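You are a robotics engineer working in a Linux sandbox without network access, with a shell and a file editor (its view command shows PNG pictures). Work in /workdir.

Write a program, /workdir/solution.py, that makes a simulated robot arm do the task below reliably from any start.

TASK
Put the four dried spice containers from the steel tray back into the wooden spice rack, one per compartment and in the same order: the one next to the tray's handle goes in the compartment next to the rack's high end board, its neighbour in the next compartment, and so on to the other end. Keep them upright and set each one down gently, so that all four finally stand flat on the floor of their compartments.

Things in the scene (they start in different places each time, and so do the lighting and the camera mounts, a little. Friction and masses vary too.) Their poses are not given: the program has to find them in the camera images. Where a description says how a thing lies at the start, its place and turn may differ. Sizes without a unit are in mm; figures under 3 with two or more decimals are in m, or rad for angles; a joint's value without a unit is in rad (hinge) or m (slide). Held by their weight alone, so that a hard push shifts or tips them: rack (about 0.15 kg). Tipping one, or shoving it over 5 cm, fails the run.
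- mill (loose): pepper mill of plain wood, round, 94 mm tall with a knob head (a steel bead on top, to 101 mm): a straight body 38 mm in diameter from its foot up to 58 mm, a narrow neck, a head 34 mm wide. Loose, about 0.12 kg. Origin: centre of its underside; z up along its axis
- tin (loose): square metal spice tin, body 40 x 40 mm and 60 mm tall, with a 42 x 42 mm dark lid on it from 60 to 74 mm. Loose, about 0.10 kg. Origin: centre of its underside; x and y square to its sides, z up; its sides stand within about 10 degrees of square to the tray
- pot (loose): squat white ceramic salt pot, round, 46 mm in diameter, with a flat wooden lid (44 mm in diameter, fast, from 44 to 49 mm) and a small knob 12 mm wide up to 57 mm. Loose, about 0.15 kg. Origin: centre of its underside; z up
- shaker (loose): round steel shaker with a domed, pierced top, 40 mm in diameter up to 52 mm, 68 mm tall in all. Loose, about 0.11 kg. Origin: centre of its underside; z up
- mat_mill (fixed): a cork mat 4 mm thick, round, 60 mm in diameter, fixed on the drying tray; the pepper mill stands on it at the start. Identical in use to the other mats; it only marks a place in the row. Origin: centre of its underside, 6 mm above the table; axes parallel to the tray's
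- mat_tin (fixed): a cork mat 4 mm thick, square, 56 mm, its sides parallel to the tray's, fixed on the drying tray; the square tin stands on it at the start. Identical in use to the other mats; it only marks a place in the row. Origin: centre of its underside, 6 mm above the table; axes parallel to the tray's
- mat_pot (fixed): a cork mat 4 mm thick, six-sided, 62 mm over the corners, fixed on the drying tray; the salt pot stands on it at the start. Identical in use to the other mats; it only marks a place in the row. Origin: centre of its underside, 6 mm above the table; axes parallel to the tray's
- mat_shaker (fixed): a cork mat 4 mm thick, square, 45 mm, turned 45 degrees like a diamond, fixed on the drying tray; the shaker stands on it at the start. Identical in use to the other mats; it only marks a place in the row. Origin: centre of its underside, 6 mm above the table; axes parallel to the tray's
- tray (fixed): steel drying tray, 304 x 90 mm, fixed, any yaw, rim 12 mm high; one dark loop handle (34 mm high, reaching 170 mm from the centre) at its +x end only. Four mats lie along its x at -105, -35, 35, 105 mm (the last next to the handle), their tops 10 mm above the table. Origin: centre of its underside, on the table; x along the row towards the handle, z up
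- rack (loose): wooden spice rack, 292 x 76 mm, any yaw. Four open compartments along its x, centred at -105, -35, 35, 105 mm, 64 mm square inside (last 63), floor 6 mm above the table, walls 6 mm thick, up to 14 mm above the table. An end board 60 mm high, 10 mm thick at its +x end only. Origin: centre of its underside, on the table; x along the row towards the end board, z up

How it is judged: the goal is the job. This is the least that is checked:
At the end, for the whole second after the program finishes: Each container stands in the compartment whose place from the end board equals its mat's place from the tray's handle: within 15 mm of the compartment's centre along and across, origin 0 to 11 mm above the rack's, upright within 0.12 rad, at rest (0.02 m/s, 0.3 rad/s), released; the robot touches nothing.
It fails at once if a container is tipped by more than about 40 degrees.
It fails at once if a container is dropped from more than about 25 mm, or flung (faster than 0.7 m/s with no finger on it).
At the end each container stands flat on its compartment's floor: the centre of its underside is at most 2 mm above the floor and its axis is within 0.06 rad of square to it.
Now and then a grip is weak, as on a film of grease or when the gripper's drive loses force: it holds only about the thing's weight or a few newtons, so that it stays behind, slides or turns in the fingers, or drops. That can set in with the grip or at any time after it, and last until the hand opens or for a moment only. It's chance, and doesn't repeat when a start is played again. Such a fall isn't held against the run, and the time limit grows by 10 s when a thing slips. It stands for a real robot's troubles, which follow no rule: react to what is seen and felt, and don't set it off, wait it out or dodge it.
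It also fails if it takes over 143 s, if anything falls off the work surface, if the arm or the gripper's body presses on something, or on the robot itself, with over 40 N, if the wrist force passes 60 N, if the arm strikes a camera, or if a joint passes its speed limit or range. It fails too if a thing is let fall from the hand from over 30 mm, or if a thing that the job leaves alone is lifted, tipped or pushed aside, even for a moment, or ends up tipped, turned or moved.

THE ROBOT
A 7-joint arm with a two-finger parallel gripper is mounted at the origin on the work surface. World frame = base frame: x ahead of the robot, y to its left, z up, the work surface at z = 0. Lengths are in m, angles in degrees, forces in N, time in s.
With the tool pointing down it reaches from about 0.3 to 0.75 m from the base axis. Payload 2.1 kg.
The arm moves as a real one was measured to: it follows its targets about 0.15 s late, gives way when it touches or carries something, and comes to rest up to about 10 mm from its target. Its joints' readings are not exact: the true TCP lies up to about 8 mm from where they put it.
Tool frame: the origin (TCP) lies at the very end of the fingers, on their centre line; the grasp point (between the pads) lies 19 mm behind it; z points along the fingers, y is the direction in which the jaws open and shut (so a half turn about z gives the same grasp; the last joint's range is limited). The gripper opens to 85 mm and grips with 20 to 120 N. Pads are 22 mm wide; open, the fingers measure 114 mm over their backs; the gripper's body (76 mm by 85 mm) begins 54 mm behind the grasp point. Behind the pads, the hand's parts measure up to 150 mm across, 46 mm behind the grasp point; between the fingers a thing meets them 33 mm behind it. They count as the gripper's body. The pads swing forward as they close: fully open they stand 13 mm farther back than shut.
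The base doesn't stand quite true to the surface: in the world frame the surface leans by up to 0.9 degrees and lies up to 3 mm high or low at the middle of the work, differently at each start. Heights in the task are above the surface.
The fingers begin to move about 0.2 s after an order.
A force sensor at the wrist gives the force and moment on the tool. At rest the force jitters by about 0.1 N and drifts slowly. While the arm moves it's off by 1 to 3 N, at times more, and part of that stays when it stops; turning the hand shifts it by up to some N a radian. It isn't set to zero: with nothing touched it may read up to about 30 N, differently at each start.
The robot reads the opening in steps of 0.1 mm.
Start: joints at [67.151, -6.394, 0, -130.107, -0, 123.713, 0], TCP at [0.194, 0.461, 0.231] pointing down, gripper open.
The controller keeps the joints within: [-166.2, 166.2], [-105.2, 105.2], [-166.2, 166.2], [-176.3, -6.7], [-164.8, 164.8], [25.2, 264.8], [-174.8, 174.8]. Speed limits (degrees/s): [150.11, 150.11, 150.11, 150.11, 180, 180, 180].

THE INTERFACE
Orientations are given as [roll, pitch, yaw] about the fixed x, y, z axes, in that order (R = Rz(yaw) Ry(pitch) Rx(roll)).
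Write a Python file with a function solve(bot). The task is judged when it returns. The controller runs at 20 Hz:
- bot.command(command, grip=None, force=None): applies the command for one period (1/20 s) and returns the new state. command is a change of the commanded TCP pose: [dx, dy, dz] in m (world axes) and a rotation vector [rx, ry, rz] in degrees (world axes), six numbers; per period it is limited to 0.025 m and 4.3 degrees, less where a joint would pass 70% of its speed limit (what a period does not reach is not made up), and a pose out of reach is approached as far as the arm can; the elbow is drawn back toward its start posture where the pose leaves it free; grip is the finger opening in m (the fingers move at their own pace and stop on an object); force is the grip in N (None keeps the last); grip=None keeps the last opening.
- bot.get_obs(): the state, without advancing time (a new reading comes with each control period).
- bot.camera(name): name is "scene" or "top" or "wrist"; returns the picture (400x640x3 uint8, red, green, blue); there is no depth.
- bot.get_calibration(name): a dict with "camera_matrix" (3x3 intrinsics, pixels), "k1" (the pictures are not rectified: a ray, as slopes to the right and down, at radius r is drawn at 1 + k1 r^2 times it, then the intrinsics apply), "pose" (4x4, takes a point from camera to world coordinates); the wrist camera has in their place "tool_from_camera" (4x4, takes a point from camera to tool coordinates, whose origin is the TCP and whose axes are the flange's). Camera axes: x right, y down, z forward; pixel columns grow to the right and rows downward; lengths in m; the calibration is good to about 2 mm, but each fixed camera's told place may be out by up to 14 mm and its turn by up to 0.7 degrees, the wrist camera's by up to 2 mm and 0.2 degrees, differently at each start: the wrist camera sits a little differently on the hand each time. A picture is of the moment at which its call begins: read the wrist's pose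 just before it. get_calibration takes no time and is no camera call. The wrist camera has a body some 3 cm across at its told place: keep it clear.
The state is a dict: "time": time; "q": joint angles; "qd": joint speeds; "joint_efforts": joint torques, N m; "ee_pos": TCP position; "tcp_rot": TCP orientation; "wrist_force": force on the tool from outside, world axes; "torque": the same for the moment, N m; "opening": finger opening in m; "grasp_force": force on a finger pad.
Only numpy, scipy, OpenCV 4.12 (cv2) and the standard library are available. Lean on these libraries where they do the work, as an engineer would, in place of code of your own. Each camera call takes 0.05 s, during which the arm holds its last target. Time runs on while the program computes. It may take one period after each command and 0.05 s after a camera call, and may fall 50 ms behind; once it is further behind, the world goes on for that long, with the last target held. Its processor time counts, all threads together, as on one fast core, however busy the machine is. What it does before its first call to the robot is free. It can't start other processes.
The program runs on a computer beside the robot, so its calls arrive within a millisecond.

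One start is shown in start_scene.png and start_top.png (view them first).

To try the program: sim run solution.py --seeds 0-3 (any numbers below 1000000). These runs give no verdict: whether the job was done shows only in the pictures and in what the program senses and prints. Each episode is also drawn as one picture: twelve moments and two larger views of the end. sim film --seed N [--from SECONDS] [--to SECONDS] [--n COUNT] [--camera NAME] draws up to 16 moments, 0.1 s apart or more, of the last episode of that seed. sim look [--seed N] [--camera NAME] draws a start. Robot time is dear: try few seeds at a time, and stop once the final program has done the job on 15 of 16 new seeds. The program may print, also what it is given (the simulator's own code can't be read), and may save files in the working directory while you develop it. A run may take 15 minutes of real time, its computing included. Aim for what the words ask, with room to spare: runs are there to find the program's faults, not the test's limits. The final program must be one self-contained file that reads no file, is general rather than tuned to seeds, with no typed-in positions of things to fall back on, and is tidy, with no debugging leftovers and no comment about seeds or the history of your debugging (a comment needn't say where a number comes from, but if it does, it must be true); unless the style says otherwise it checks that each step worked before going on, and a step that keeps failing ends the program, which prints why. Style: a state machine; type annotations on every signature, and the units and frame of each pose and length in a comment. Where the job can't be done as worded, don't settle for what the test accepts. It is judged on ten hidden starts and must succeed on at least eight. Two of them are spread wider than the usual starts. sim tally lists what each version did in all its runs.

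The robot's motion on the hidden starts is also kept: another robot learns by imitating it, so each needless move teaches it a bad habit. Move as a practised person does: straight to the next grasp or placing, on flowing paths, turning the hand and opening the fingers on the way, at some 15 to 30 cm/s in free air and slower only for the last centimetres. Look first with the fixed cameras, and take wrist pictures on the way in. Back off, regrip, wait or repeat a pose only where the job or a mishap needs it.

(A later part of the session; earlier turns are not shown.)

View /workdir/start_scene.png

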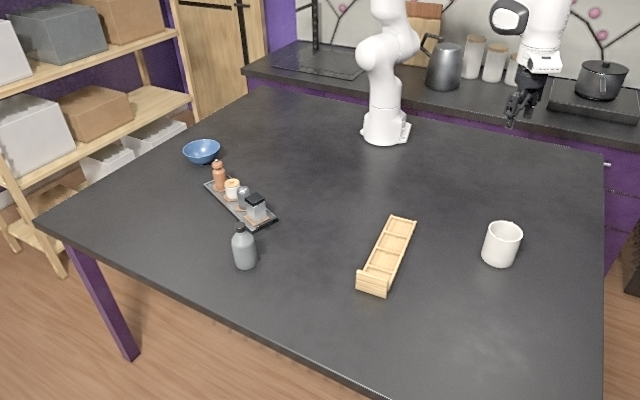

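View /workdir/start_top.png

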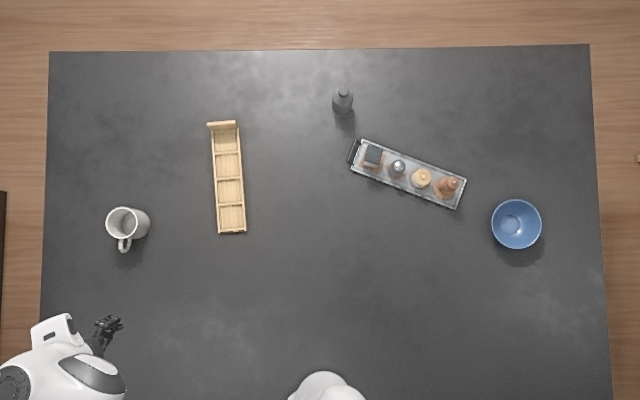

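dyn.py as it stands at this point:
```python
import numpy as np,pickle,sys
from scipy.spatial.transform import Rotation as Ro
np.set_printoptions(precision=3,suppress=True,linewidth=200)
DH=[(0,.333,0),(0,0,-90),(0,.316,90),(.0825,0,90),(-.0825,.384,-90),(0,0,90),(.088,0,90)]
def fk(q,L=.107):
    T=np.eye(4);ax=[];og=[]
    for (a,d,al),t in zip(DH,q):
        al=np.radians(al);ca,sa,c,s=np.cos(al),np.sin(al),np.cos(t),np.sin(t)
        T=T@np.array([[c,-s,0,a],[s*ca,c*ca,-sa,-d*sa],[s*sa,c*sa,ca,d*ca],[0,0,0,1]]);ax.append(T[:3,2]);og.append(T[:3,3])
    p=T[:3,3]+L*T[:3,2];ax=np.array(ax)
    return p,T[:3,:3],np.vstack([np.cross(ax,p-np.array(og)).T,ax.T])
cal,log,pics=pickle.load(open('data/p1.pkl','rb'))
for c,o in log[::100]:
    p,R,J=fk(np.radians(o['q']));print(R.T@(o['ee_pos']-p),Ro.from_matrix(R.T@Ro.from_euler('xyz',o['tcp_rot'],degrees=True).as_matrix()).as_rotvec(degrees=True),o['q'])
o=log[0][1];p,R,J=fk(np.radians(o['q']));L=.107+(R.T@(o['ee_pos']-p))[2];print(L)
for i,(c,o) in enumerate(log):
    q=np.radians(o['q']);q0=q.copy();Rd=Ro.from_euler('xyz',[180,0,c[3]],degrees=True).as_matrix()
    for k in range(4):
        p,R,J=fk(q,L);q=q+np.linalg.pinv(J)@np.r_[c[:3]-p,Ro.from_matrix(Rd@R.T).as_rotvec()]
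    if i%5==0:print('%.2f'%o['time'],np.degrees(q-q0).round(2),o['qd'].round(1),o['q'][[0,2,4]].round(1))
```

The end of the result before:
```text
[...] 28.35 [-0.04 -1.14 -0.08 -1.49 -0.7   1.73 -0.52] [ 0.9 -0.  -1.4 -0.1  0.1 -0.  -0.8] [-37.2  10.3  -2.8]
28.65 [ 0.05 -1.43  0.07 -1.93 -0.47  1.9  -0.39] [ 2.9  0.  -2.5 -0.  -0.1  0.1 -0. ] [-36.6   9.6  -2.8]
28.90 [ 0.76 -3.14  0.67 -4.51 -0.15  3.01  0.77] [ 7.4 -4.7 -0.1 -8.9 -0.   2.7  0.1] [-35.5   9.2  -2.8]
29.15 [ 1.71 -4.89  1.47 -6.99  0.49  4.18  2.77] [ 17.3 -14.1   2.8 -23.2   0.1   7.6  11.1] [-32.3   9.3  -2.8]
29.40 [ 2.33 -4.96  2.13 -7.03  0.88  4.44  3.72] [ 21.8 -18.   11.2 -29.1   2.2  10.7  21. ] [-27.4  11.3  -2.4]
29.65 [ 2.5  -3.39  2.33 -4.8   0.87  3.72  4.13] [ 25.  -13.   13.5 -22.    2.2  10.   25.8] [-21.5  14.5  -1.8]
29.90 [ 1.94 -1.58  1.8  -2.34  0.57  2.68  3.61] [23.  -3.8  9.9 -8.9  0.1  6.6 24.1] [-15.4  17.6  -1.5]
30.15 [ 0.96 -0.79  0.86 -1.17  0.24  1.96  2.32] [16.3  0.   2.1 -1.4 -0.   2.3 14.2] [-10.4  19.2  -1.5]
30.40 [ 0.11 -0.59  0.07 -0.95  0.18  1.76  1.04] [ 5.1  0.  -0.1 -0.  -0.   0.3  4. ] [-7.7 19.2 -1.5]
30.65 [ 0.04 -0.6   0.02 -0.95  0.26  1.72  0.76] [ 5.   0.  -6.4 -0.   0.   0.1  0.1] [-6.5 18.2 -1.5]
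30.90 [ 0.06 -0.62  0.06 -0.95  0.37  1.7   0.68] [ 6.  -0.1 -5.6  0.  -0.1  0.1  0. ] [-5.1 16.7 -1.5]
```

```bash
cd /workdir; sed -i '/^for c,o in log\[::100\]/,$d' dyn.py; cat > dyn2.py <<'E'
from dyn import *
from scipy.optimize import least_squares
L=.2804
T=np.array([o['time'] for c,o in log]);Q=np.radians([o['q'] for c,o in log]);QD=np.radians([o['qd'] for c,o in log])
E=[];Js=[];Jf=[]
for (c,o),q in zip(log,Q):
    Rd=Ro.from_euler('xyz',[180,0,c[3]],degrees=True).as_matrix();p,R,J=fk(q,L)
    E.append(np.r_[c[:3]-p,Ro.from_matrix(Rd@R.T).as_rotvec()]);Js.append(J);Jf.append(fk(q,.107)[2])
E=np.array(E);Js=np.array(Js);Jf=np.array(Jf)
QDD=np.gradient(QD,T,axis=0)
ok=(T<9.3)|((T>11)&(T<19.8))|(T>21.3)
Kq=np.diag([40,30,50,25,35,25,10.]);Kx=np.diag([750,750,750,15,15,15.]);Dq=np.diag([4,6,5,5,3,2,1.]);Dx=np.diag([37,37,37,2,2,2.])
def signs(v0):
    S=np.zeros_like(QD);s=np.zeros(7)
    for i in range(len(T)):
        s=s+(np.sign(QD[i])-s)*np.clip(np.abs(QD[i])/v0,0,1)**2;S[i]=s
    return S
def pred(x):
    S=signs(np.radians(1.5));kx=np.diag([x[8]]*3+[x[9]]*3)
    Kp=Kq+Jf.transpose(0,2,1)@kx@Jf;Kd=Dq+Jf.transpose(0,2,1)@Dx@Jf
    tau=x[10]*(Kd@QD[...,None])[...,0]+S*x[:7]
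    return (Js@(np.linalg.solve(Kp,tau[...,None])+x[7]*QD[...,None]+x[11]*QDD[...,None]))[...,0]
W=np.array([1e3]*3+[57.3*3]*3)
r=least_squares(lambda x:((pred(x)-E)*W)[ok].ravel(),[.5]*7+[.03,750,15,1,.005],loss='soft_l1')
print(r.x);U=np.array([1e3]*3+[57.3]*3)
res=(pred(r.x)-E)*U;print(res[ok].std(0))
V=(Js@QD[...,None])[...,0];A=np.gradient(V,T,axis=0)
for k in range(6):
    c=np.linalg.lstsq(np.c_[V[ok,k],A[ok,k]],E[ok,k],rcond=None)[0];print(k,c,((E[:,k]-np.c_[V[:,k],A[:,k]]@c)[ok]*U[k]).std())
for i in range(0,len(T),12):print('%.2f'%T[i],(E[i]*U).round(1),res[i].round(1))
E
python3 dyn2.py
```

```text
[   1.221    2.093   -0.289    0.664    0.524    0.705    0.319    0.092 1184.677   14.283    0.827    0.011]
[2.619 2.155 2.309 0.374 0.488 0.378]
0 [0.151 0.012] 4.440620651752504
1 [0.123 0.01 ] 3.045418047540774
2 [0.138 0.014] 2.5763798294451394
3 [-0.101  0.017] 0.5942918929337476
4 [0.03  0.022] 0.9291789345189105
5 [0.201 0.009] 0.7388417146754156
0.20 [ 0. -0.  0.  0. -0. -0.] [ 0.1 -0.1  0.  -0.  -0.  -0. ]
0.85 [ 20.  -20.4   1.8   0.5  -0.6  -3.2] [-5.   6.7 -2.9 -0.3  0.7  0.1]
1.50 [ 49.3 -34.8  -4.2   0.3  -1.2  -7.5] [-4.4  0.   0.9  0.8 -0.2 -0.1]
2.15 [ 39.4 -19.7  -5.4   0.5   1.   -6.5] [ 3.4 -1.7  0.1  0.2 -1.2  0.2]
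2.80 [ 2.6  3.6 -0.2  0.9  1.4 -1.7] [-0.2 -3.  -2.8 -0.6  0.3  0.1]
3.50 [-0.3 -0.5  1.4 -0.2  1.  -0.8] [ 0.7  2.3 -3.2  0.7  0.3 -0.1]
4.15 [  2.4  -2.1 -24.7  -0.7   0.   -0.6] [-10.2  -1.7   1.2  -0.2   2.7  -0. ]
4.75 [ 3.9 -0.9  2.8 -0.3 -1.2 -0.6] [ 0.5 -0.9 -6.  -0.1  0.4 -0. ]
5.40 [19.8 -0.7  3.9 -0.4 -0.9 -0.6] [-2.4 -0.   1.9  0.2 -0.9  0. ]
6.00 [ 2.6 -1.3  0.7 -0.6  1.2 -0.3] [-0.5 -0.4 -3.3 -0.1  0.3 -0.1]
6.65 [ 0.7 -1.7 -3.6 -0.5  0.8 -0.6] [ 0.   0.   1.2 -0.   0.2  0.1]
7.25 [ 7.  -0.2 -0.9 -0.2 -1.2 -0.6] [ 0.9 -0.8 -1.7 -0.1  0.4  0. ]
7.90 [ 6.  -0.4  0.  -0.2 -1.1 -0.6] [ 0.5 -0.5 -2.6 -0.1  0.5  0. ]
8.50 [ 6.9  0.  -6.6 -0.1 -1.4 -0.6] [-0.4 -0.7 -3.4 -0.2  0.2  0.1]
9.10 [ 5.4 -0.2  0.8 -0.1 -1.1 -0.6] [-0.9 -0.9 -3.3 -0.1  0.2  0. ]
9.75 [ 4.6 -0.5  0.1 -0.1 -1.  -0.6] [-5.  -1.6 -2.4 -0.1  0.8 -0. ]
10.35 [ 4.7 -0.4  0.2 -0.1 -1.  -0.6] [-2.6 -1.3  0.5 -0.1  0.4 -0. ]
11.05 [ 4.2 -0.4 16.3 -0.1 -0.9 -0.6] [ 4.  -0.2 -9.8 -0.  -0.3  0. ]
11.65 [-5.2 -2.7  9.4 -0.6  1.  -0.6] [-2.1 -0.5 -1.8  0.1  0.2  0. ]
12.25 [-2.3 -2.2  2.6 -0.5  0.6 -0.6] [-2.  -0.1 -0.2  0.1  0.1  0.1]
12.95 [-14.7 -20.8   7.1  -0.3  -0.2  -5.5] [ 2.1  5.5 -2.9 -0.1  1.   1.1]
13.60 [-20.8 -41.1   4.4   0.9  -2.2 -13.6] [ 4.3  2.3 -2.9 -0.8  0.3  0.1]
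14.25 [ -8.9 -37.4   2.3   0.4  -1.9 -11.7] [-7.8  1.8  0.6 -0.1 -0.1 -0.2]
14.90 [ 5.9 -5.   0.7  0.8 -0.7 -2.8] [-0.9 -3.  -3.6 -0.7 -0.   0.1]
15.55 [ 2.2 -3.7  2.1 -0.1  0.1 -0.8] [ 4.   0.5 -4.4  0.4 -0.9 -0.3]
16.25 [  5.1  -6.9 -17.   -1.3  -0.9  -0.6] [-1.1  0.2 -5.5  0.1  0.6  0.1]
16.85 [ 2.9 -4.7  4.2 -1.  -0.8 -0.6] [-1.   0.5 -7.   0.2  0.5  0. ]
17.60 [ 3.2 -5.3 -3.8 -1.2 -0.8 -0.6] [-2.1  1.2 -1.5  0.3  0.4  0. ]
18.20 [ 3.7 -5.5 -3.5 -1.2 -0.8 -0.6] [-1.7  1.  -2.1  0.3  0.5  0. ]
18.80 [ 3.7 -5.5 -3.6 -1.1 -0.9 -0.6] [-1.5  0.9 -1.8  0.2  0.4  0. ]
19.40 [ 3.9 -5.4 -3.7 -1.1 -0.9 -0.6] [-1.7  1.1 -2.2  0.3  0.5 -0. ]
20.00 [ 3.7 -4.9 -7.  -1.  -0.9 -0.6] [-1.9  0.4  4.3  0.1  0.4  0. ]
20.65 [  3.9  -4.7 -10.8  -1.   -0.9  -0.5] [-1.9  0.9  8.   0.2  0.4  0. ]
21.25 [ 3.9 -5.1  0.1 -0.9 -0.8 -0.5] [-1.7  0.7 -2.9  0.1  0.3  0. ]
21.90 [ 3.8 -5.1  1.2 -0.9 -0.8 -0.6] [-1.5  1.2 -4.1  0.1  0.3  0.1]
22.50 [-9.   3.5 32.9  0.4  1.2 -0.6] [0.6 1.1 1.8 0.3 0.  0.1]
23.10 [-3.1 -1.2  0.7  0.   0.9 -0.6] [-1.9  2.2  1.8  0.2  0.   0. ]
23.75 [-3.   3.5  0.8  0.1  0.8  4.1] [ 0.2  1.1  1.2  0.1  0.2 -0.4]
24.35 [-5.7 14.   5.3 -0.6 -0.2 16.2] [-0.6  1.6 -1.6  0.6  0.7  0.1]
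24.95 [-2.2  3.6  3.1 -1.2 -1.2 10.5] [ 0.8  0.2 -1.1  0.3 -0.   0.1]
25.55 [-1.2 -2.   3.  -1.2 -0.9  1.2] [-0.1  0.1 -1.6  0.4  0.  -0.1]
26.20 [-1.1 -1.6  3.3 -1.  -1.1  2.8] [ 0.6  0.6 -1.4 -0.2  0.3  0.1]
26.80 [-1.2 -1.5  3.2 -0.8 -1.2 15.1] [ 0.5  0.4 -1.4 -0.2  0.3  0.2]
27.40 [-1.7 -2.9  2.8 -1.1 -1.  12.9] [ 0.5  1.1 -1.   0.4 -0.1  0.1]
28.00 [-1.6 -3.2  2.9 -1.3 -0.9  1.6] [ 0.3  1.3 -1.3  0.5 -0.  -0.2]
28.65 [-1.4  1.   3.  -1.1 -1.   0.9] [ 0.8 -0.8 -1.7 -0.1  0.4  0.2]
29.25 [-9.9 44.   2.  -0.8 -2.   0.3] [ 6.  -1.4 -1.7 -0.2  0.5  0.5]
29.85 [-5.7 35.4  0.6 -0.  -1.9 -0.2] [ 2.1 -0.8 -0.5 -0.4  0.1  0.3]
30.45 [ 2.   0.4  0.8  0.2 -1.3 -1. ] [-2.1 -0.2  1.6 -0.   0.1  0.1]
```

```bash
cd /workdir; mkdir -p src; cat > src/a_head.py <<'E'
"""Move four spice containers from the drying tray into the rack, keeping their order.

The fixed cameras give the layout. On every approach, edge models of the tray, the rack and the
containers are fitted to wrist pictures, which removes the errors of the cameras and of the arm's
readings. A state machine picks, carries, sets down and checks each container.

Units: metres, radians, seconds and newtons, unless a comment says otherwise.
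Frames: "world" is the robot's base frame as the joint readings give it; "tool" has its origin at
the TCP, z along the fingers and y along the jaws; each thing's own frame is that of the task.
A pose is a 4x4 matrix that takes points from the thing's frame to the frame named.
"""
from __future__ import annotations

import itertools
from dataclasses import dataclass, field
from enum import Enum, auto
from typing import Any, Callable, Sequence

import cv2
import numpy as np
from scipy import ndimage
from scipy.optimize import linear_sum_assignment
from scipy.spatial import ConvexHull
from scipy.spatial.transform import Rotation

Array = np.ndarray
MM = 0.001  # m
DEG = np.pi / 180  # rad

ROW = np.array([-105, -35, 35, 105]) * MM  # x of the mats (tray frame) and compartments (rack frame)
MAT_TOP = 10 * MM  # z, tray frame
RACK_FLOOR = 6 * MM  # z, rack frame


class Failure(Exception):
    """A step cannot be done; the message says why."""


def make_pose(position: Sequence[float], yaw: float = 0.0) -> Array:
    """Upright pose from a position (m) and a turn about z (rad), both in the parent frame."""
    pose = np.eye(4)
    pose[:2, :2] = [[np.cos(yaw), -np.sin(yaw)], [np.sin(yaw), np.cos(yaw)]]
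    pose[:3, 3] = position
    return pose


def nudged(pose: Array, step: Array) -> Array:
    """The pose shifted by step[:3] (m) and turned about its origin by step[3:] (rad), parent axes."""
    out = pose.copy()
    out[:3, :3] = Rotation.from_rotvec(step[3:]).as_matrix() @ pose[:3, :3]
    out[:3, 3] += step[:3]
    return out


def transform(pose: Array, points: Array) -> Array:
    """Points (m) taken from the pose's own frame to its parent frame."""
    return points @ pose[:3, :3].T + pose[:3, 3]


def yaw_of(pose: Array) -> float:
    """Heading of the pose's x axis (rad, parent frame)."""
    return float(np.arctan2(pose[1, 0], pose[0, 0]))


def tilt_of(pose: Array) -> float:
    """Angle between the pose's z axis and its parent's (rad)."""
    return float(np.arccos(np.clip(pose[2, 2], -1, 1)))


def wrap(angle: float, period: float = 2 * np.pi) -> float:
    """The equivalent angle nearest to zero (rad)."""
    return (angle + period / 2) % period - period / 2


E
cat > src/b_models.py <<'E'
# ---------------------------------------------------------------------------- models

def box(x: Sequence[float], y: Sequence[float], z: Sequence[float]) -> Array:
    """Corners (m) of a box given by its ranges in mm."""
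    return np.array(list(itertools.product(x, y, z))) * MM


def lathe(profile: Sequence[tuple[float, float]], sides: int = 20) -> Array:
    """Corners (m) of a convex solid about z, given by rings (radius, height) in mm."""
    turn = np.arange(sides) * 2 * np.pi / sides
    return np.array([(r * np.cos(a), r * np.sin(a), z) for r, z in profile for a in turn]) * MM


class Shape:
    """A union of convex solids with points sampled along its edges; all in its own frame, m."""

    def __init__(self, solids: Sequence[Array], spacing: float) -> None:
        self.solids = list(solids)
        faces, samples = [], []
        for corners in solids:
            hull = ConvexHull(corners)
            faces.append(np.unique(hull.equations.round(6), axis=0))
            for i, j in zip(*np.nonzero(hull.neighbors > np.arange(len(hull.neighbors))[:, None])):
                normals = hull.equations[[i, hull.neighbors[i, j]], :3]
                if normals[0] @ normals[1] < 0.9999:
                    a, b = corners[np.delete(hull.simplices[i], j)]
                    length = np.linalg.norm(b - a)
                    count = max(1, round(length / spacing))
                    samples += [(a + (b - a) * (k + 0.5) / count, (b - a) / length, *normals)
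                                for k in range(count)]
        table = np.array(samples)
        self.points, self.tangents, self.normals = table[:, 0], table[:, 1], table[:, 2:]
        self.sharp = np.sum(table[:, 2] * table[:, 3], axis=1) < np.cos(50 * DEG)
        self.faces = np.vstack(faces).astype(np.float32)
        self.first_face = np.cumsum([0] + [len(f) for f in faces[:-1]])

    def outline(self, eye: Array) -> Array:
        """Which samples lie on a silhouette or on a sharp edge that faces the eye."""
        front = np.einsum("nki,ni->nk", self.normals, eye - self.points) > 0
        return (front[:, 0] != front[:, 1]) | (front[:, 0] & self.sharp)

    def hides(self, points: Array, eye: Array) -> Array:
        """Which points have a solid between them and the eye."""
        start = self.faces[:, :3] @ points.T.astype(np.float32) + self.faces[:, 3:] + 0.3 * MM
        end = self.faces[:, :3] @ eye.astype(np.float32)[:, None] + self.faces[:, 3:] + 0.3 * MM
        crossing = start / (start - end + 1e-12)
        enter = np.maximum.reduceat(np.where(start > end, crossing, 0), self.first_face)
        leave = np.minimum.reduceat(np.where(start > end, 1, crossing), self.first_face)
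        return np.any(np.maximum(enter, 0) < np.minimum(leave, 1), axis=0)


@dataclass(frozen=True)
class Kind:
    """One of the four containers."""
    name: str
    shape: Shape
    mat: Array  # corners of its mat about the mat's place on the tray, m
    width: float  # between the pads, m
    height: float  # m
    grip_height: float  # of the TCP above its underside when held, m
    square: bool = False


KINDS = (
    Kind("mill", Shape([lathe([(19, 0), (19, 58), (12, 68)]), lathe([(10, 68), (10, 74)]),
                        lathe([(12, 74), (17, 79), (17, 88), (10, 94)]),
                        lathe([(3, 94), (4.2, 97), (2, 101)], 8)], 4 * MM),
         lathe([(30, 6), (30, 10)]), 38 * MM, 101 * MM, 47 * MM),
    Kind("tin", Shape([box((-20, 20), (-20, 20), (0, 60)), box((-21, 21), (-21, 21), (60, 74))], 4 * MM),
         box((-28, 28), (-28, 28), (6, 10)), 42 * MM, 74 * MM, 36 * MM, square=True),
    Kind("pot", Shape([lathe([(23, 0), (23, 44)]), lathe([(22, 44), (22, 49)]),
                       lathe([(6, 49), (6, 57)], 12)], 4 * MM),
         lathe([(31, 6), (31, 10)], 6), 46 * MM, 57 * MM, 17 * MM),
    Kind("shaker", Shape([lathe([(20, 0), (20, 52), (18, 59), (13, 64), (6, 67.5)])], 4 * MM),
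         lathe([(31.8, 6), (31.8, 10)], 4), 40 * MM, 68 * MM, 22 * MM),
)
RACK = Shape([box((-143, 136), (-32, 32), (0, 6)), box((136, 146), (-38, 38), (0, 60))]
             + [box((-146, 136), y, (0, 14)) for y in ((-38, -32), (32, 38))]
             + [box((x - 3, x + 3), (-32, 32), (6, 14)) for x in (-140, -70, 0, 70)], 6 * MM)
BARE_TRAY = Shape([box((-149, 149), (-42, 42), (0, 6)), box((164, 170), (-36, 36), (28, 34))]
                  + [box((-152, 152), y, (0, 12)) for y in ((-45, -42), (42, 45))]
                  + [box(x, (-42, 42), (0, 12)) for x in ((-152, -149), (149, 152))], 6 * MM)
# The left finger and its links in the tool frame, with y counted from the pad's face.
FINGER = Shape([box((-13, 13), (-1, 60), (-40, 1)), box((-22, 22), (-3, 70), (-90, -30))], 1.0)
PALM = Shape([box((-40, 40), (-45, 45), (-110, -68))], 1.0)


@dataclass(eq=False)
class Body:
    """A shape and where it is believed to be. It moves with its parent, if it has one."""
    shape: Shape
    local: Array  # pose in the parent's frame, or in the world
    parent: Body | None = None

    @property
    def pose(self) -> Array:
        """Pose in the world."""
        return self.local if self.parent is None else self.parent.pose @ self.local

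    def put(self, pose: Array, parent: Body | None) -> None:
        """Take a pose given in the world, and move with `parent` from now on."""
        self.parent = parent
        self.local = pose if parent is None else np.linalg.inv(parent.pose) @ pose


E
cat > src/c_vision.py <<'E'
# ---------------------------------------------------------------------------- vision

class View:
    """A picture with the camera that took it."""

    def __init__(self, image: Array, calibration: dict[str, Any], pose: Array) -> None:
        self.pose = pose  # camera in the world
        self.eye = pose[:3, 3]  # world, m
        self.matrix = np.asarray(calibration["camera_matrix"])
        self.k1 = calibration["k1"]
        lab = cv2.cvtColor(image, cv2.COLOR_RGB2Lab).astype(np.float32)
        # Colour edges count double: unlike edges of lightness they do not come from shadows.
        self.lab = cv2.GaussianBlur(cv2.transform(lab, np.diag([1.0, 2.0, 2.0])), (0, 0), 0.7)

    def project(self, points: Array) -> Array:
        """Pixels (column, row) of world points (m)."""
        local = (points - self.eye) @ self.pose[:3, :3]
        slope = local[..., :2] / np.maximum(local[..., 2:], 0.01)
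        radius2 = np.minimum(np.sum(slope ** 2, axis=-1, keepdims=True), 2.0)
        return slope * (1 + self.k1 * radius2) * np.diag(self.matrix)[:2] + self.matrix[:2, 2]

    def contains(self, pixels: Array, border: float = 4.0) -> Array:
        """Which pixels lie at least `border` pixels inside the picture."""
        return np.all((pixels > border) & (pixels < np.array(self.lab.shape[1::-1]) - 1 - border), axis=-1)

    def warmth(self) -> Array:
        """How much more wood-coloured than the median each pixel is."""
        warm = 0.25 * self.lab[..., 1] + 0.5 * self.lab[..., 2]
        return warm - np.median(warm[::4, ::4])

    def directions(self, low: Array, high: Array) -> Array:
        """Edge directions in a window (pixels) as doubled-angle vectors, up to 1 long on clear edges."""
        patch = self.lab[low[1]:high[1], low[0]:high[0]]
        gx, gy = (cv2.Sobel(patch, cv2.CV_32F, *order, scale=1 / 8) for order in ((1, 0), (0, 1)))
        xx, yy, xy = (cv2.transform(g, np.ones((1, 3))) for g in (gx * gx, gy * gy, gx * gy))
        scale = 1 / (xx + yy + 40)
        return cv2.GaussianBlur(cv2.merge([(xx - yy) * scale, 2 * xy * scale]), (0, 0), 0.8)


def sample(image: Array, pixels: Array) -> Array:
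    """The image's values at a two-dimensional array of pixels."""
    return cv2.remap(image, pixels.astype(np.float32), None, cv2.INTER_LINEAR, borderMode=cv2.BORDER_REPLICATE)


def visible_edges(view: View, shape: Shape, pose: Array, others: Sequence[Body]) -> tuple[Array, Array, Array]:
    """Edge samples of a shape at a world pose that the view shows: points (world, m), pixels, normals."""
    keep = shape.outline(transform(np.linalg.inv(pose), view.eye))
    points, tangents = transform(pose, shape.points[keep]), shape.tangents[keep] @ pose[:3, :3].T
    keep = view.contains(view.project(points))
    for solid, where in [(body.shape, body.pose) for body in others] + [(shape, pose)]:
        inverse = np.linalg.inv(where)
        keep[keep] = ~solid.hides(transform(inverse, points[keep]), transform(inverse, view.eye))
    points, pixels = points[keep], view.project(points[keep])
    along = view.project(points + MM * tangents[keep]) - pixels
    length = np.linalg.norm(along, axis=1, keepdims=True)
    keep = length[:, 0] > 0.3 * np.max(length, initial=0)  # edges seen end-on tell nothing
    return points[keep], pixels[keep], (along[:, ::-1] * [-1, 1])[keep] / length[keep]


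def search(view: View, shape: Shape, poses: Sequence[Array], others: Sequence[Body],
           reach: float) -> tuple[Array, float]:
    """Slide each world pose level by up to `reach` (m); the pose that meets most edges, and its score."""
    outlines = [(pose, *visible_edges(view, shape, pose, others)) for pose in poses]
    outlines = [outline for outline in outlines if len(outline[1]) >= 12]
    best = (poses[0], 0.0)
    if not outlines:
        return best
    centre = outlines[0][1].mean(axis=0)
    per_metre = (view.project(centre + MM * np.eye(3)[:2]) - view.project(centre)).T / MM
    span = int(reach * np.linalg.norm(per_metre, 2)) + 1
    every = np.vstack([outline[2] for outline in outlines]).round().astype(int)
    low, high = every.min(axis=0) - span, every.max(axis=0) + span + 1
    inner_low, inner_high = np.maximum(low, 0), np.minimum(high, view.lab.shape[1::-1])
    before, after = inner_low - low, high - inner_high
    edges = np.pad(view.directions(inner_low, inner_high), [(before[1], after[1]), (before[0], after[0]), (0, 0)])
    for pose, _, pixels, normals in outlines:
        total = np.zeros((2 * span + 1, 2 * span + 1), np.float32)
        doubled = np.c_[normals[:, 0] ** 2 - normals[:, 1] ** 2, 2 * normals[:, 0] * normals[:, 1]]
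        for (u, v), (c, s) in zip(pixels.round().astype(int) - low - span, doubled.tolist()):
            window = edges[v:v + len(total), u:u + len(total)]
            total += c * window[..., 0] + s * window[..., 1]
        _, peak, _, place = cv2.minMaxLoc(total)
        if peak / len(pixels) > best[1]:
            shift = np.linalg.solve(per_metre, np.array(place) - span)
            best = (make_pose([*shift, 0]) @ pose, peak / len(pixels))
    return best


@dataclass
class Fit:
    """The result of fitting a shape to a picture."""
    pose: Array  # world
    support: float  # share of the visible edge samples that met an edge in the picture
    count: int  # visible edge samples


def refine(view: View, shape: Shape, pose: Array, others: Sequence[Body], spread: Array,
           blurs: Sequence[float] = (3.0, 1.4)) -> Fit:
    """Pull a world pose onto the picture's edges.

    `spread` is how far the pose may be out, as standard deviations along (m) and about (rad) the
    world axes. There is one pass for each of `blurs`, the distance (pixels) over which edges pull.
    """
    total, fit = np.zeros(6), Fit(pose, 0.0, 0)
    for blur in blurs:
        points, pixels, normals = visible_edges(view, shape, fit.pose, others)
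        if len(points) < 12:
            return Fit(pose, 0.0, len(points))
        offsets, strengths = edges_across(view, pixels, normals, int(3 * blur) + 2)
        arms = points - fit.pose[:3, 3]
        motions = np.concatenate([np.broadcast_to(np.eye(3)[:, None], (3, *arms.shape)),
                                  np.cross(np.eye(3)[:, None], arms)])
        slopes = np.sum((view.project(points + 1e-4 * motions) - pixels) * normals, axis=2).T * spread / 1e-4
        step = np.zeros(6)
        for width in np.geomspace(blur, max(0.8, blur / 2), 8):
            pull = strengths * np.exp(-0.5 * ((offsets - (slopes @ step)[:, None]) / width) ** 2)
            pull /= pull.sum(axis=1, keepdims=True) + 0.15
            step = np.linalg.solve(slopes.T * pull.sum(axis=1) @ slopes / 4 + np.eye(6),
                                   slopes.T @ np.sum(pull * offsets, axis=1) / 4 - total)
        total += step
        met = (np.abs(offsets - (slopes @ step)[:, None]) < 1.3) & (strengths > 0.2)
        fit = Fit(nudged(pose, total * spread), float(met.any(axis=1).mean()), len(points))
    return fit


def edges_across(view: View, pixels: Array, normals: Array, span: int) -> tuple[Array, Array]:
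    """Edges on the lines through the pixels along the normals: offsets (pixels), strengths (0 to 1)."""
    steps = np.arange(-span - 2.0, span + 3.0)
    line = pixels[:, None] + steps[:, None] * normals[:, None]
    side = (normals[:, ::-1] * [-1, 1])[:, None]
    colours = sum(sample(view.lab, line + k * side) for k in (-1.2, 0.0, 1.2)) / 3
    slope = np.linalg.norm(colours[:, 2:] - colours[:, :-2], axis=2) / 2
    left, mid, right = slope[:, :-2], slope[:, 1:-1], slope[:, 2:]
    peak = (mid > left) & (mid >= right)
    offsets = steps[2:-2] + np.where(peak, (left - right) / np.minimum(2 * (left - 2 * mid + right), -1e-6), 0)
    return offsets, peak * mid ** 2 / (mid ** 2 + 50)


def spread_of(level: float, height: float, tilt: float, yaw: float) -> Array:
    """Standard deviations for `refine` (m, rad; world axes) from values in mm and degrees."""
    return np.array([level * MM, level * MM, height * MM, tilt * DEG, tilt * DEG, yaw * DEG])


E
cat > viz.py <<'E'
import sys,cv2,numpy as np,pickle,glob,time
src=''.join(open(f).read() for f in sorted(glob.glob('/workdir/src/*.py')))
open('/workdir/solution.py','w').write(src.rstrip()+'\n')
from solution import *
np.set_printoptions(precision=2,suppress=True,linewidth=200)
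def tool(o):
    T=np.eye(4);T[:3,:3]=Rotation.from_euler('xyz',o['tcp_rot'],degrees=True).as_matrix();T[:3,3]=o['ee_pos'];return T
def hand(T,op):
    return [Body(PALM,T),Body(FINGER,T@make_pose([0,op/2,0])),Body(FINGER,T@make_pose([0,-op/2,0],np.pi))]
def draw(img,v,bodies,occ=(),z=3):
    im=cv2.resize(img[:,:,::-1],None,fx=z,fy=z,interpolation=cv2.INTER_CUBIC)
    for b,c in zip(bodies,[(0,255,0),(0,255,255),(255,0,0),(0,0,255),(255,0,255),(255,255,0)]*2):
        _,px,_=visible_edges(v,b.shape,b.pose,[o for o in bodies if o is not b]+list(occ))
        for p in px: cv2.circle(im,tuple((((p+.5)*z-.5)*16).astype(int)),20,c,-1,cv2.LINE_AA,4)
    return im
def ps(T): return np.r_[T[:3,3]*1e3,Rotation.from_matrix(T[:3,:3]).as_euler('xyz',degrees=True)]
E
cat > t1.py <<'E'
from viz import *
cal,log,pics=pickle.load(open('data/p1.pkl','rb'))
W=[p for p in pics if p[0]=='wrist']
K={k.name:k for k in KINDS};order=['mill','pot','tin','shaker']
tray=Body(Shape(BARE_TRAY.solids+[K[n].mat+[x,0,0] for n,x in zip(order,ROW)],.006),make_pose([.593,.108,0],183*DEG))
cs=[Body(K[n].shape,make_pose([x,0,.01]),tray) for n,x in zip(order,ROW)]
out=[]
for i in [4,5,6,7,8,9,10,11,27]:
    _,o,img=W[i];T=tool(o);t0=time.time();v=View(img,cal['wrist'],T@cal['wrist']['tool_from_camera']);h=hand(T,o['opening'])
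    if i==27: cs=cs[1:]
    p,s=search(v,tray.shape,[tray.pose],cs+h,.025 if i==4 else .008);tray.local=p;t1=time.time()
    f=refine(v,tray.shape,p,cs+h,spread_of(4,4,.7,1));tray.local=f.pose;print(i,'tray %.2f %.2f'%(s,f.support),f.count,ps(f.pose),t1-t0,time.time()-t1)
    for c in cs:
        f=refine(v,c.shape,c.pose,[b for b in cs if b is not c]+h,spread_of(3,.01,.01,6 if c.shape is K['tin'].shape else .01));c.put(f.pose,tray);print('    %.2f'%f.support,f.count,ps(c.local))
    if i in(7,10,27): out.append(draw(img,v,[tray]+cs,h)[:,600:1320] if i<27 else cv2.rotate(draw(img,v,[tray]+cs,h)[400:1120,:1200],0))
cv2.imwrite('m.png',np.hstack(out))
rack=Body(RACK,make_pose([.533,-.279,0],81.5*DEG));out=[]
for i in range(16,27):
    _,o,img=W[i];T=tool(o);v=View(img,cal['wrist'],T@cal['wrist']['tool_from_camera']);h=hand(T,o['opening'])
    if i<23:h.append(Body(K['mill'].shape,T@make_pose([0,0,.047])@np.diag([1,-1,-1,1.])))
    p,s=search(v,RACK,[rack.pose],h,.02 if i<18 else .008)
    f=refine(v,RACK,p,h,spread_of(4,4,.7,1));rack.local=f.pose;print(i,'rack %.2f %.2f'%(s,f.support),f.count,ps(f.pose))
    if i in(21,26,25): out.append(draw(img,v,[rack]+h[3:],h[:3])[:,600:1320] if i!=25 else cv2.rotate(draw(img,v,[rack],h)[300:1020,400:1600],0))
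cv2.imwrite('m2.png',np.hstack(out))
E
python3 t1.py
```

View /workdir/m.png

View /workdir/m2.png

```text
4 tray 0.59 0.84 386 [ 598.42  111.3     6.03    0.29    0.21 -174.81] 0.15222430229187012 0.02000117301940918
    0.00 5 [-105.    0.   10.   -0.    0.   -0.]
    0.84 148 [-36.22  -1.96  10.01  -0.     0.     0.  ]
    0.84 80 [35.81 -1.03 10.01 -0.01  0.02  4.  ]
    0.93 40 [108.81  -0.83  10.02   0.     0.     0.  ]
5 tray 0.73 0.91 369 [ 598.55  111.9     6.21    0.24    0.62 -174.72] 0.016513824462890625 0.013473749160766602
    0.94 35 [-102.85    3.1    10.01   -0.     -0.      0.  ]
    0.86 120 [-35.67  -1.66  10.01  -0.     0.    -0.  ]
    1.00 40 [36.68 -0.76 10.02 -0.02  0.02  4.59]
    1.00 16 [110.19  -1.3   10.04   0.     0.     0.  ]
6 tray 0.74 0.92 372 [ 598.61  111.74    6.15    0.27    0.91 -174.76] 0.012541770935058594 0.012907028198242188
    0.90 40 [-101.21    3.11   10.04   -0.      0.      0.  ]
    0.84 118 [-35.77  -1.68  10.01  -0.     0.    -0.  ]
    1.00 40 [36.34 -0.76 10.01 -0.02  0.02  4.51]
    0.94 16 [110.54  -1.29  10.04   0.     0.     0.  ]
7 tray 0.75 0.92 372 [ 598.6   111.66    6.29    0.3     1.05 -174.77] 0.01414632797241211 0.016343355178833008
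    0.90 42 [-100.82    3.05   10.04   -0.      0.      0.  ]
    0.85 118 [-35.84  -1.67  10.01  -0.     0.    -0.  ]
    1.00 40 [36.13 -0.78 10.01 -0.02  0.02  4.5 ]
    1.00 16 [110.47  -1.18  10.04   0.     0.     0.  ]
8 tray 0.75 0.80 270 [ 598.22  112.8     7.21    0.31    0.93 -174.67] 0.015941381454467773 0.01940774917602539
    0.00 0 [-100.82    3.05   10.04   -0.      0.      0.  ]
    0.84 123 [-35.41  -1.63  10.01  -0.     0.    -0.  ]
    1.00 40 [36.34 -0.73 10.01 -0.02  0.02  4.52]
    0.94 16 [110.91  -1.32  10.05   0.     0.     0.  ]
9 tray 0.73 0.79 297 [ 598.37  113.32    6.7     0.22    1.14 -174.74] 0.010351419448852539 0.011663436889648438
    0.52 50 [-100.8     4.37   10.04   -0.      0.     -0.  ]
    0.92 96 [-34.88  -1.65  10.02  -0.     0.    -0.  ]
    0.93 29 [37.44 -0.64 10.03 -0.02  0.02  4.39]
    0.00 0 [110.91  -1.32  10.05   0.     0.     0.  ]
10 tray 0.75 0.80 252 [ 598.    113.72    7.5     0.19    1.04 -174.66] 0.010312318801879883 0.01107168197631836
    0.75 28 [-100.41    3.73   10.05   -0.      0.     -0.  ]
    0.94 96 [-34.85  -1.63  10.03  -0.     0.     0.  ]
    0.93 27 [37.21 -1.   10.03 -0.01  0.02  4.12]
    0.00 0 [110.91  -1.32  10.05   0.     0.     0.  ]
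11 tray 0.72 0.78 211 [ 597.43  114.41    8.72    0.1     0.82 -174.56] 0.02301812171936035 0.01292872428894043
    0.82 22 [-101.23    3.89   10.04   -0.      0.     -0.  ]
    0.78 88 [-34.99  -1.62  10.02  -0.     0.     0.  ]
    0.62 16 [36.58 -1.   10.02 -0.01  0.02  3.91]
    0.00 0 [110.91  -1.32  10.05   0.     0.     0.  ]
27 tray 0.66 0.85 412 [ 597.58  111.49    8.61   -0.91    1.06 -174.56] 0.013843059539794922 0.014077901840209961
    0.85 114 [-35.42  -1.92  10.01  -0.     0.     0.  ]
    0.83 83 [35.37 -2.5   9.97 -0.    0.03  3.62]
    0.81 43 [108.05  -1.09  10.     0.     0.     0.  ]
16 rack 0.60 0.89 259 [ 536.86 -278.83    8.32   -0.23    0.92   81.87]
17 rack 0.74 0.94 310 [ 537.08 -281.84    6.59   -0.32    0.91   81.86]
18 rack 0.76 0.92 244 [ 537.37 -282.24    4.95   -0.46    0.6    81.9 ]
19 rack 0.79 0.93 249 [ 537.28 -282.32    5.43   -0.53    0.42   81.89]
20 rack 0.78 0.92 249 [ 537.21 -282.34    5.68   -0.59    0.23   81.91]
21 rack 0.74 0.81 208 [ 537.72 -281.5     5.63   -0.62    0.22   81.99]
22 rack 0.69 0.66 183 [ 537.97 -281.24    4.27   -0.34    0.41   82.07]
23 rack 0.66 0.65 186 [ 538.17 -281.09    4.04   -0.1     0.45   82.07]
24 rack 0.69 0.88 280 [ 537.35 -282.69    5.62   -0.16    0.29   81.92]
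25 rack 0.65 0.72 483 [ 536.22 -281.44    5.57   -0.61    0.64   81.93]
26 rack 0.73 0.90 311 [ 535.3  -282.51    6.67   -0.56    1.05   81.9 ]
```

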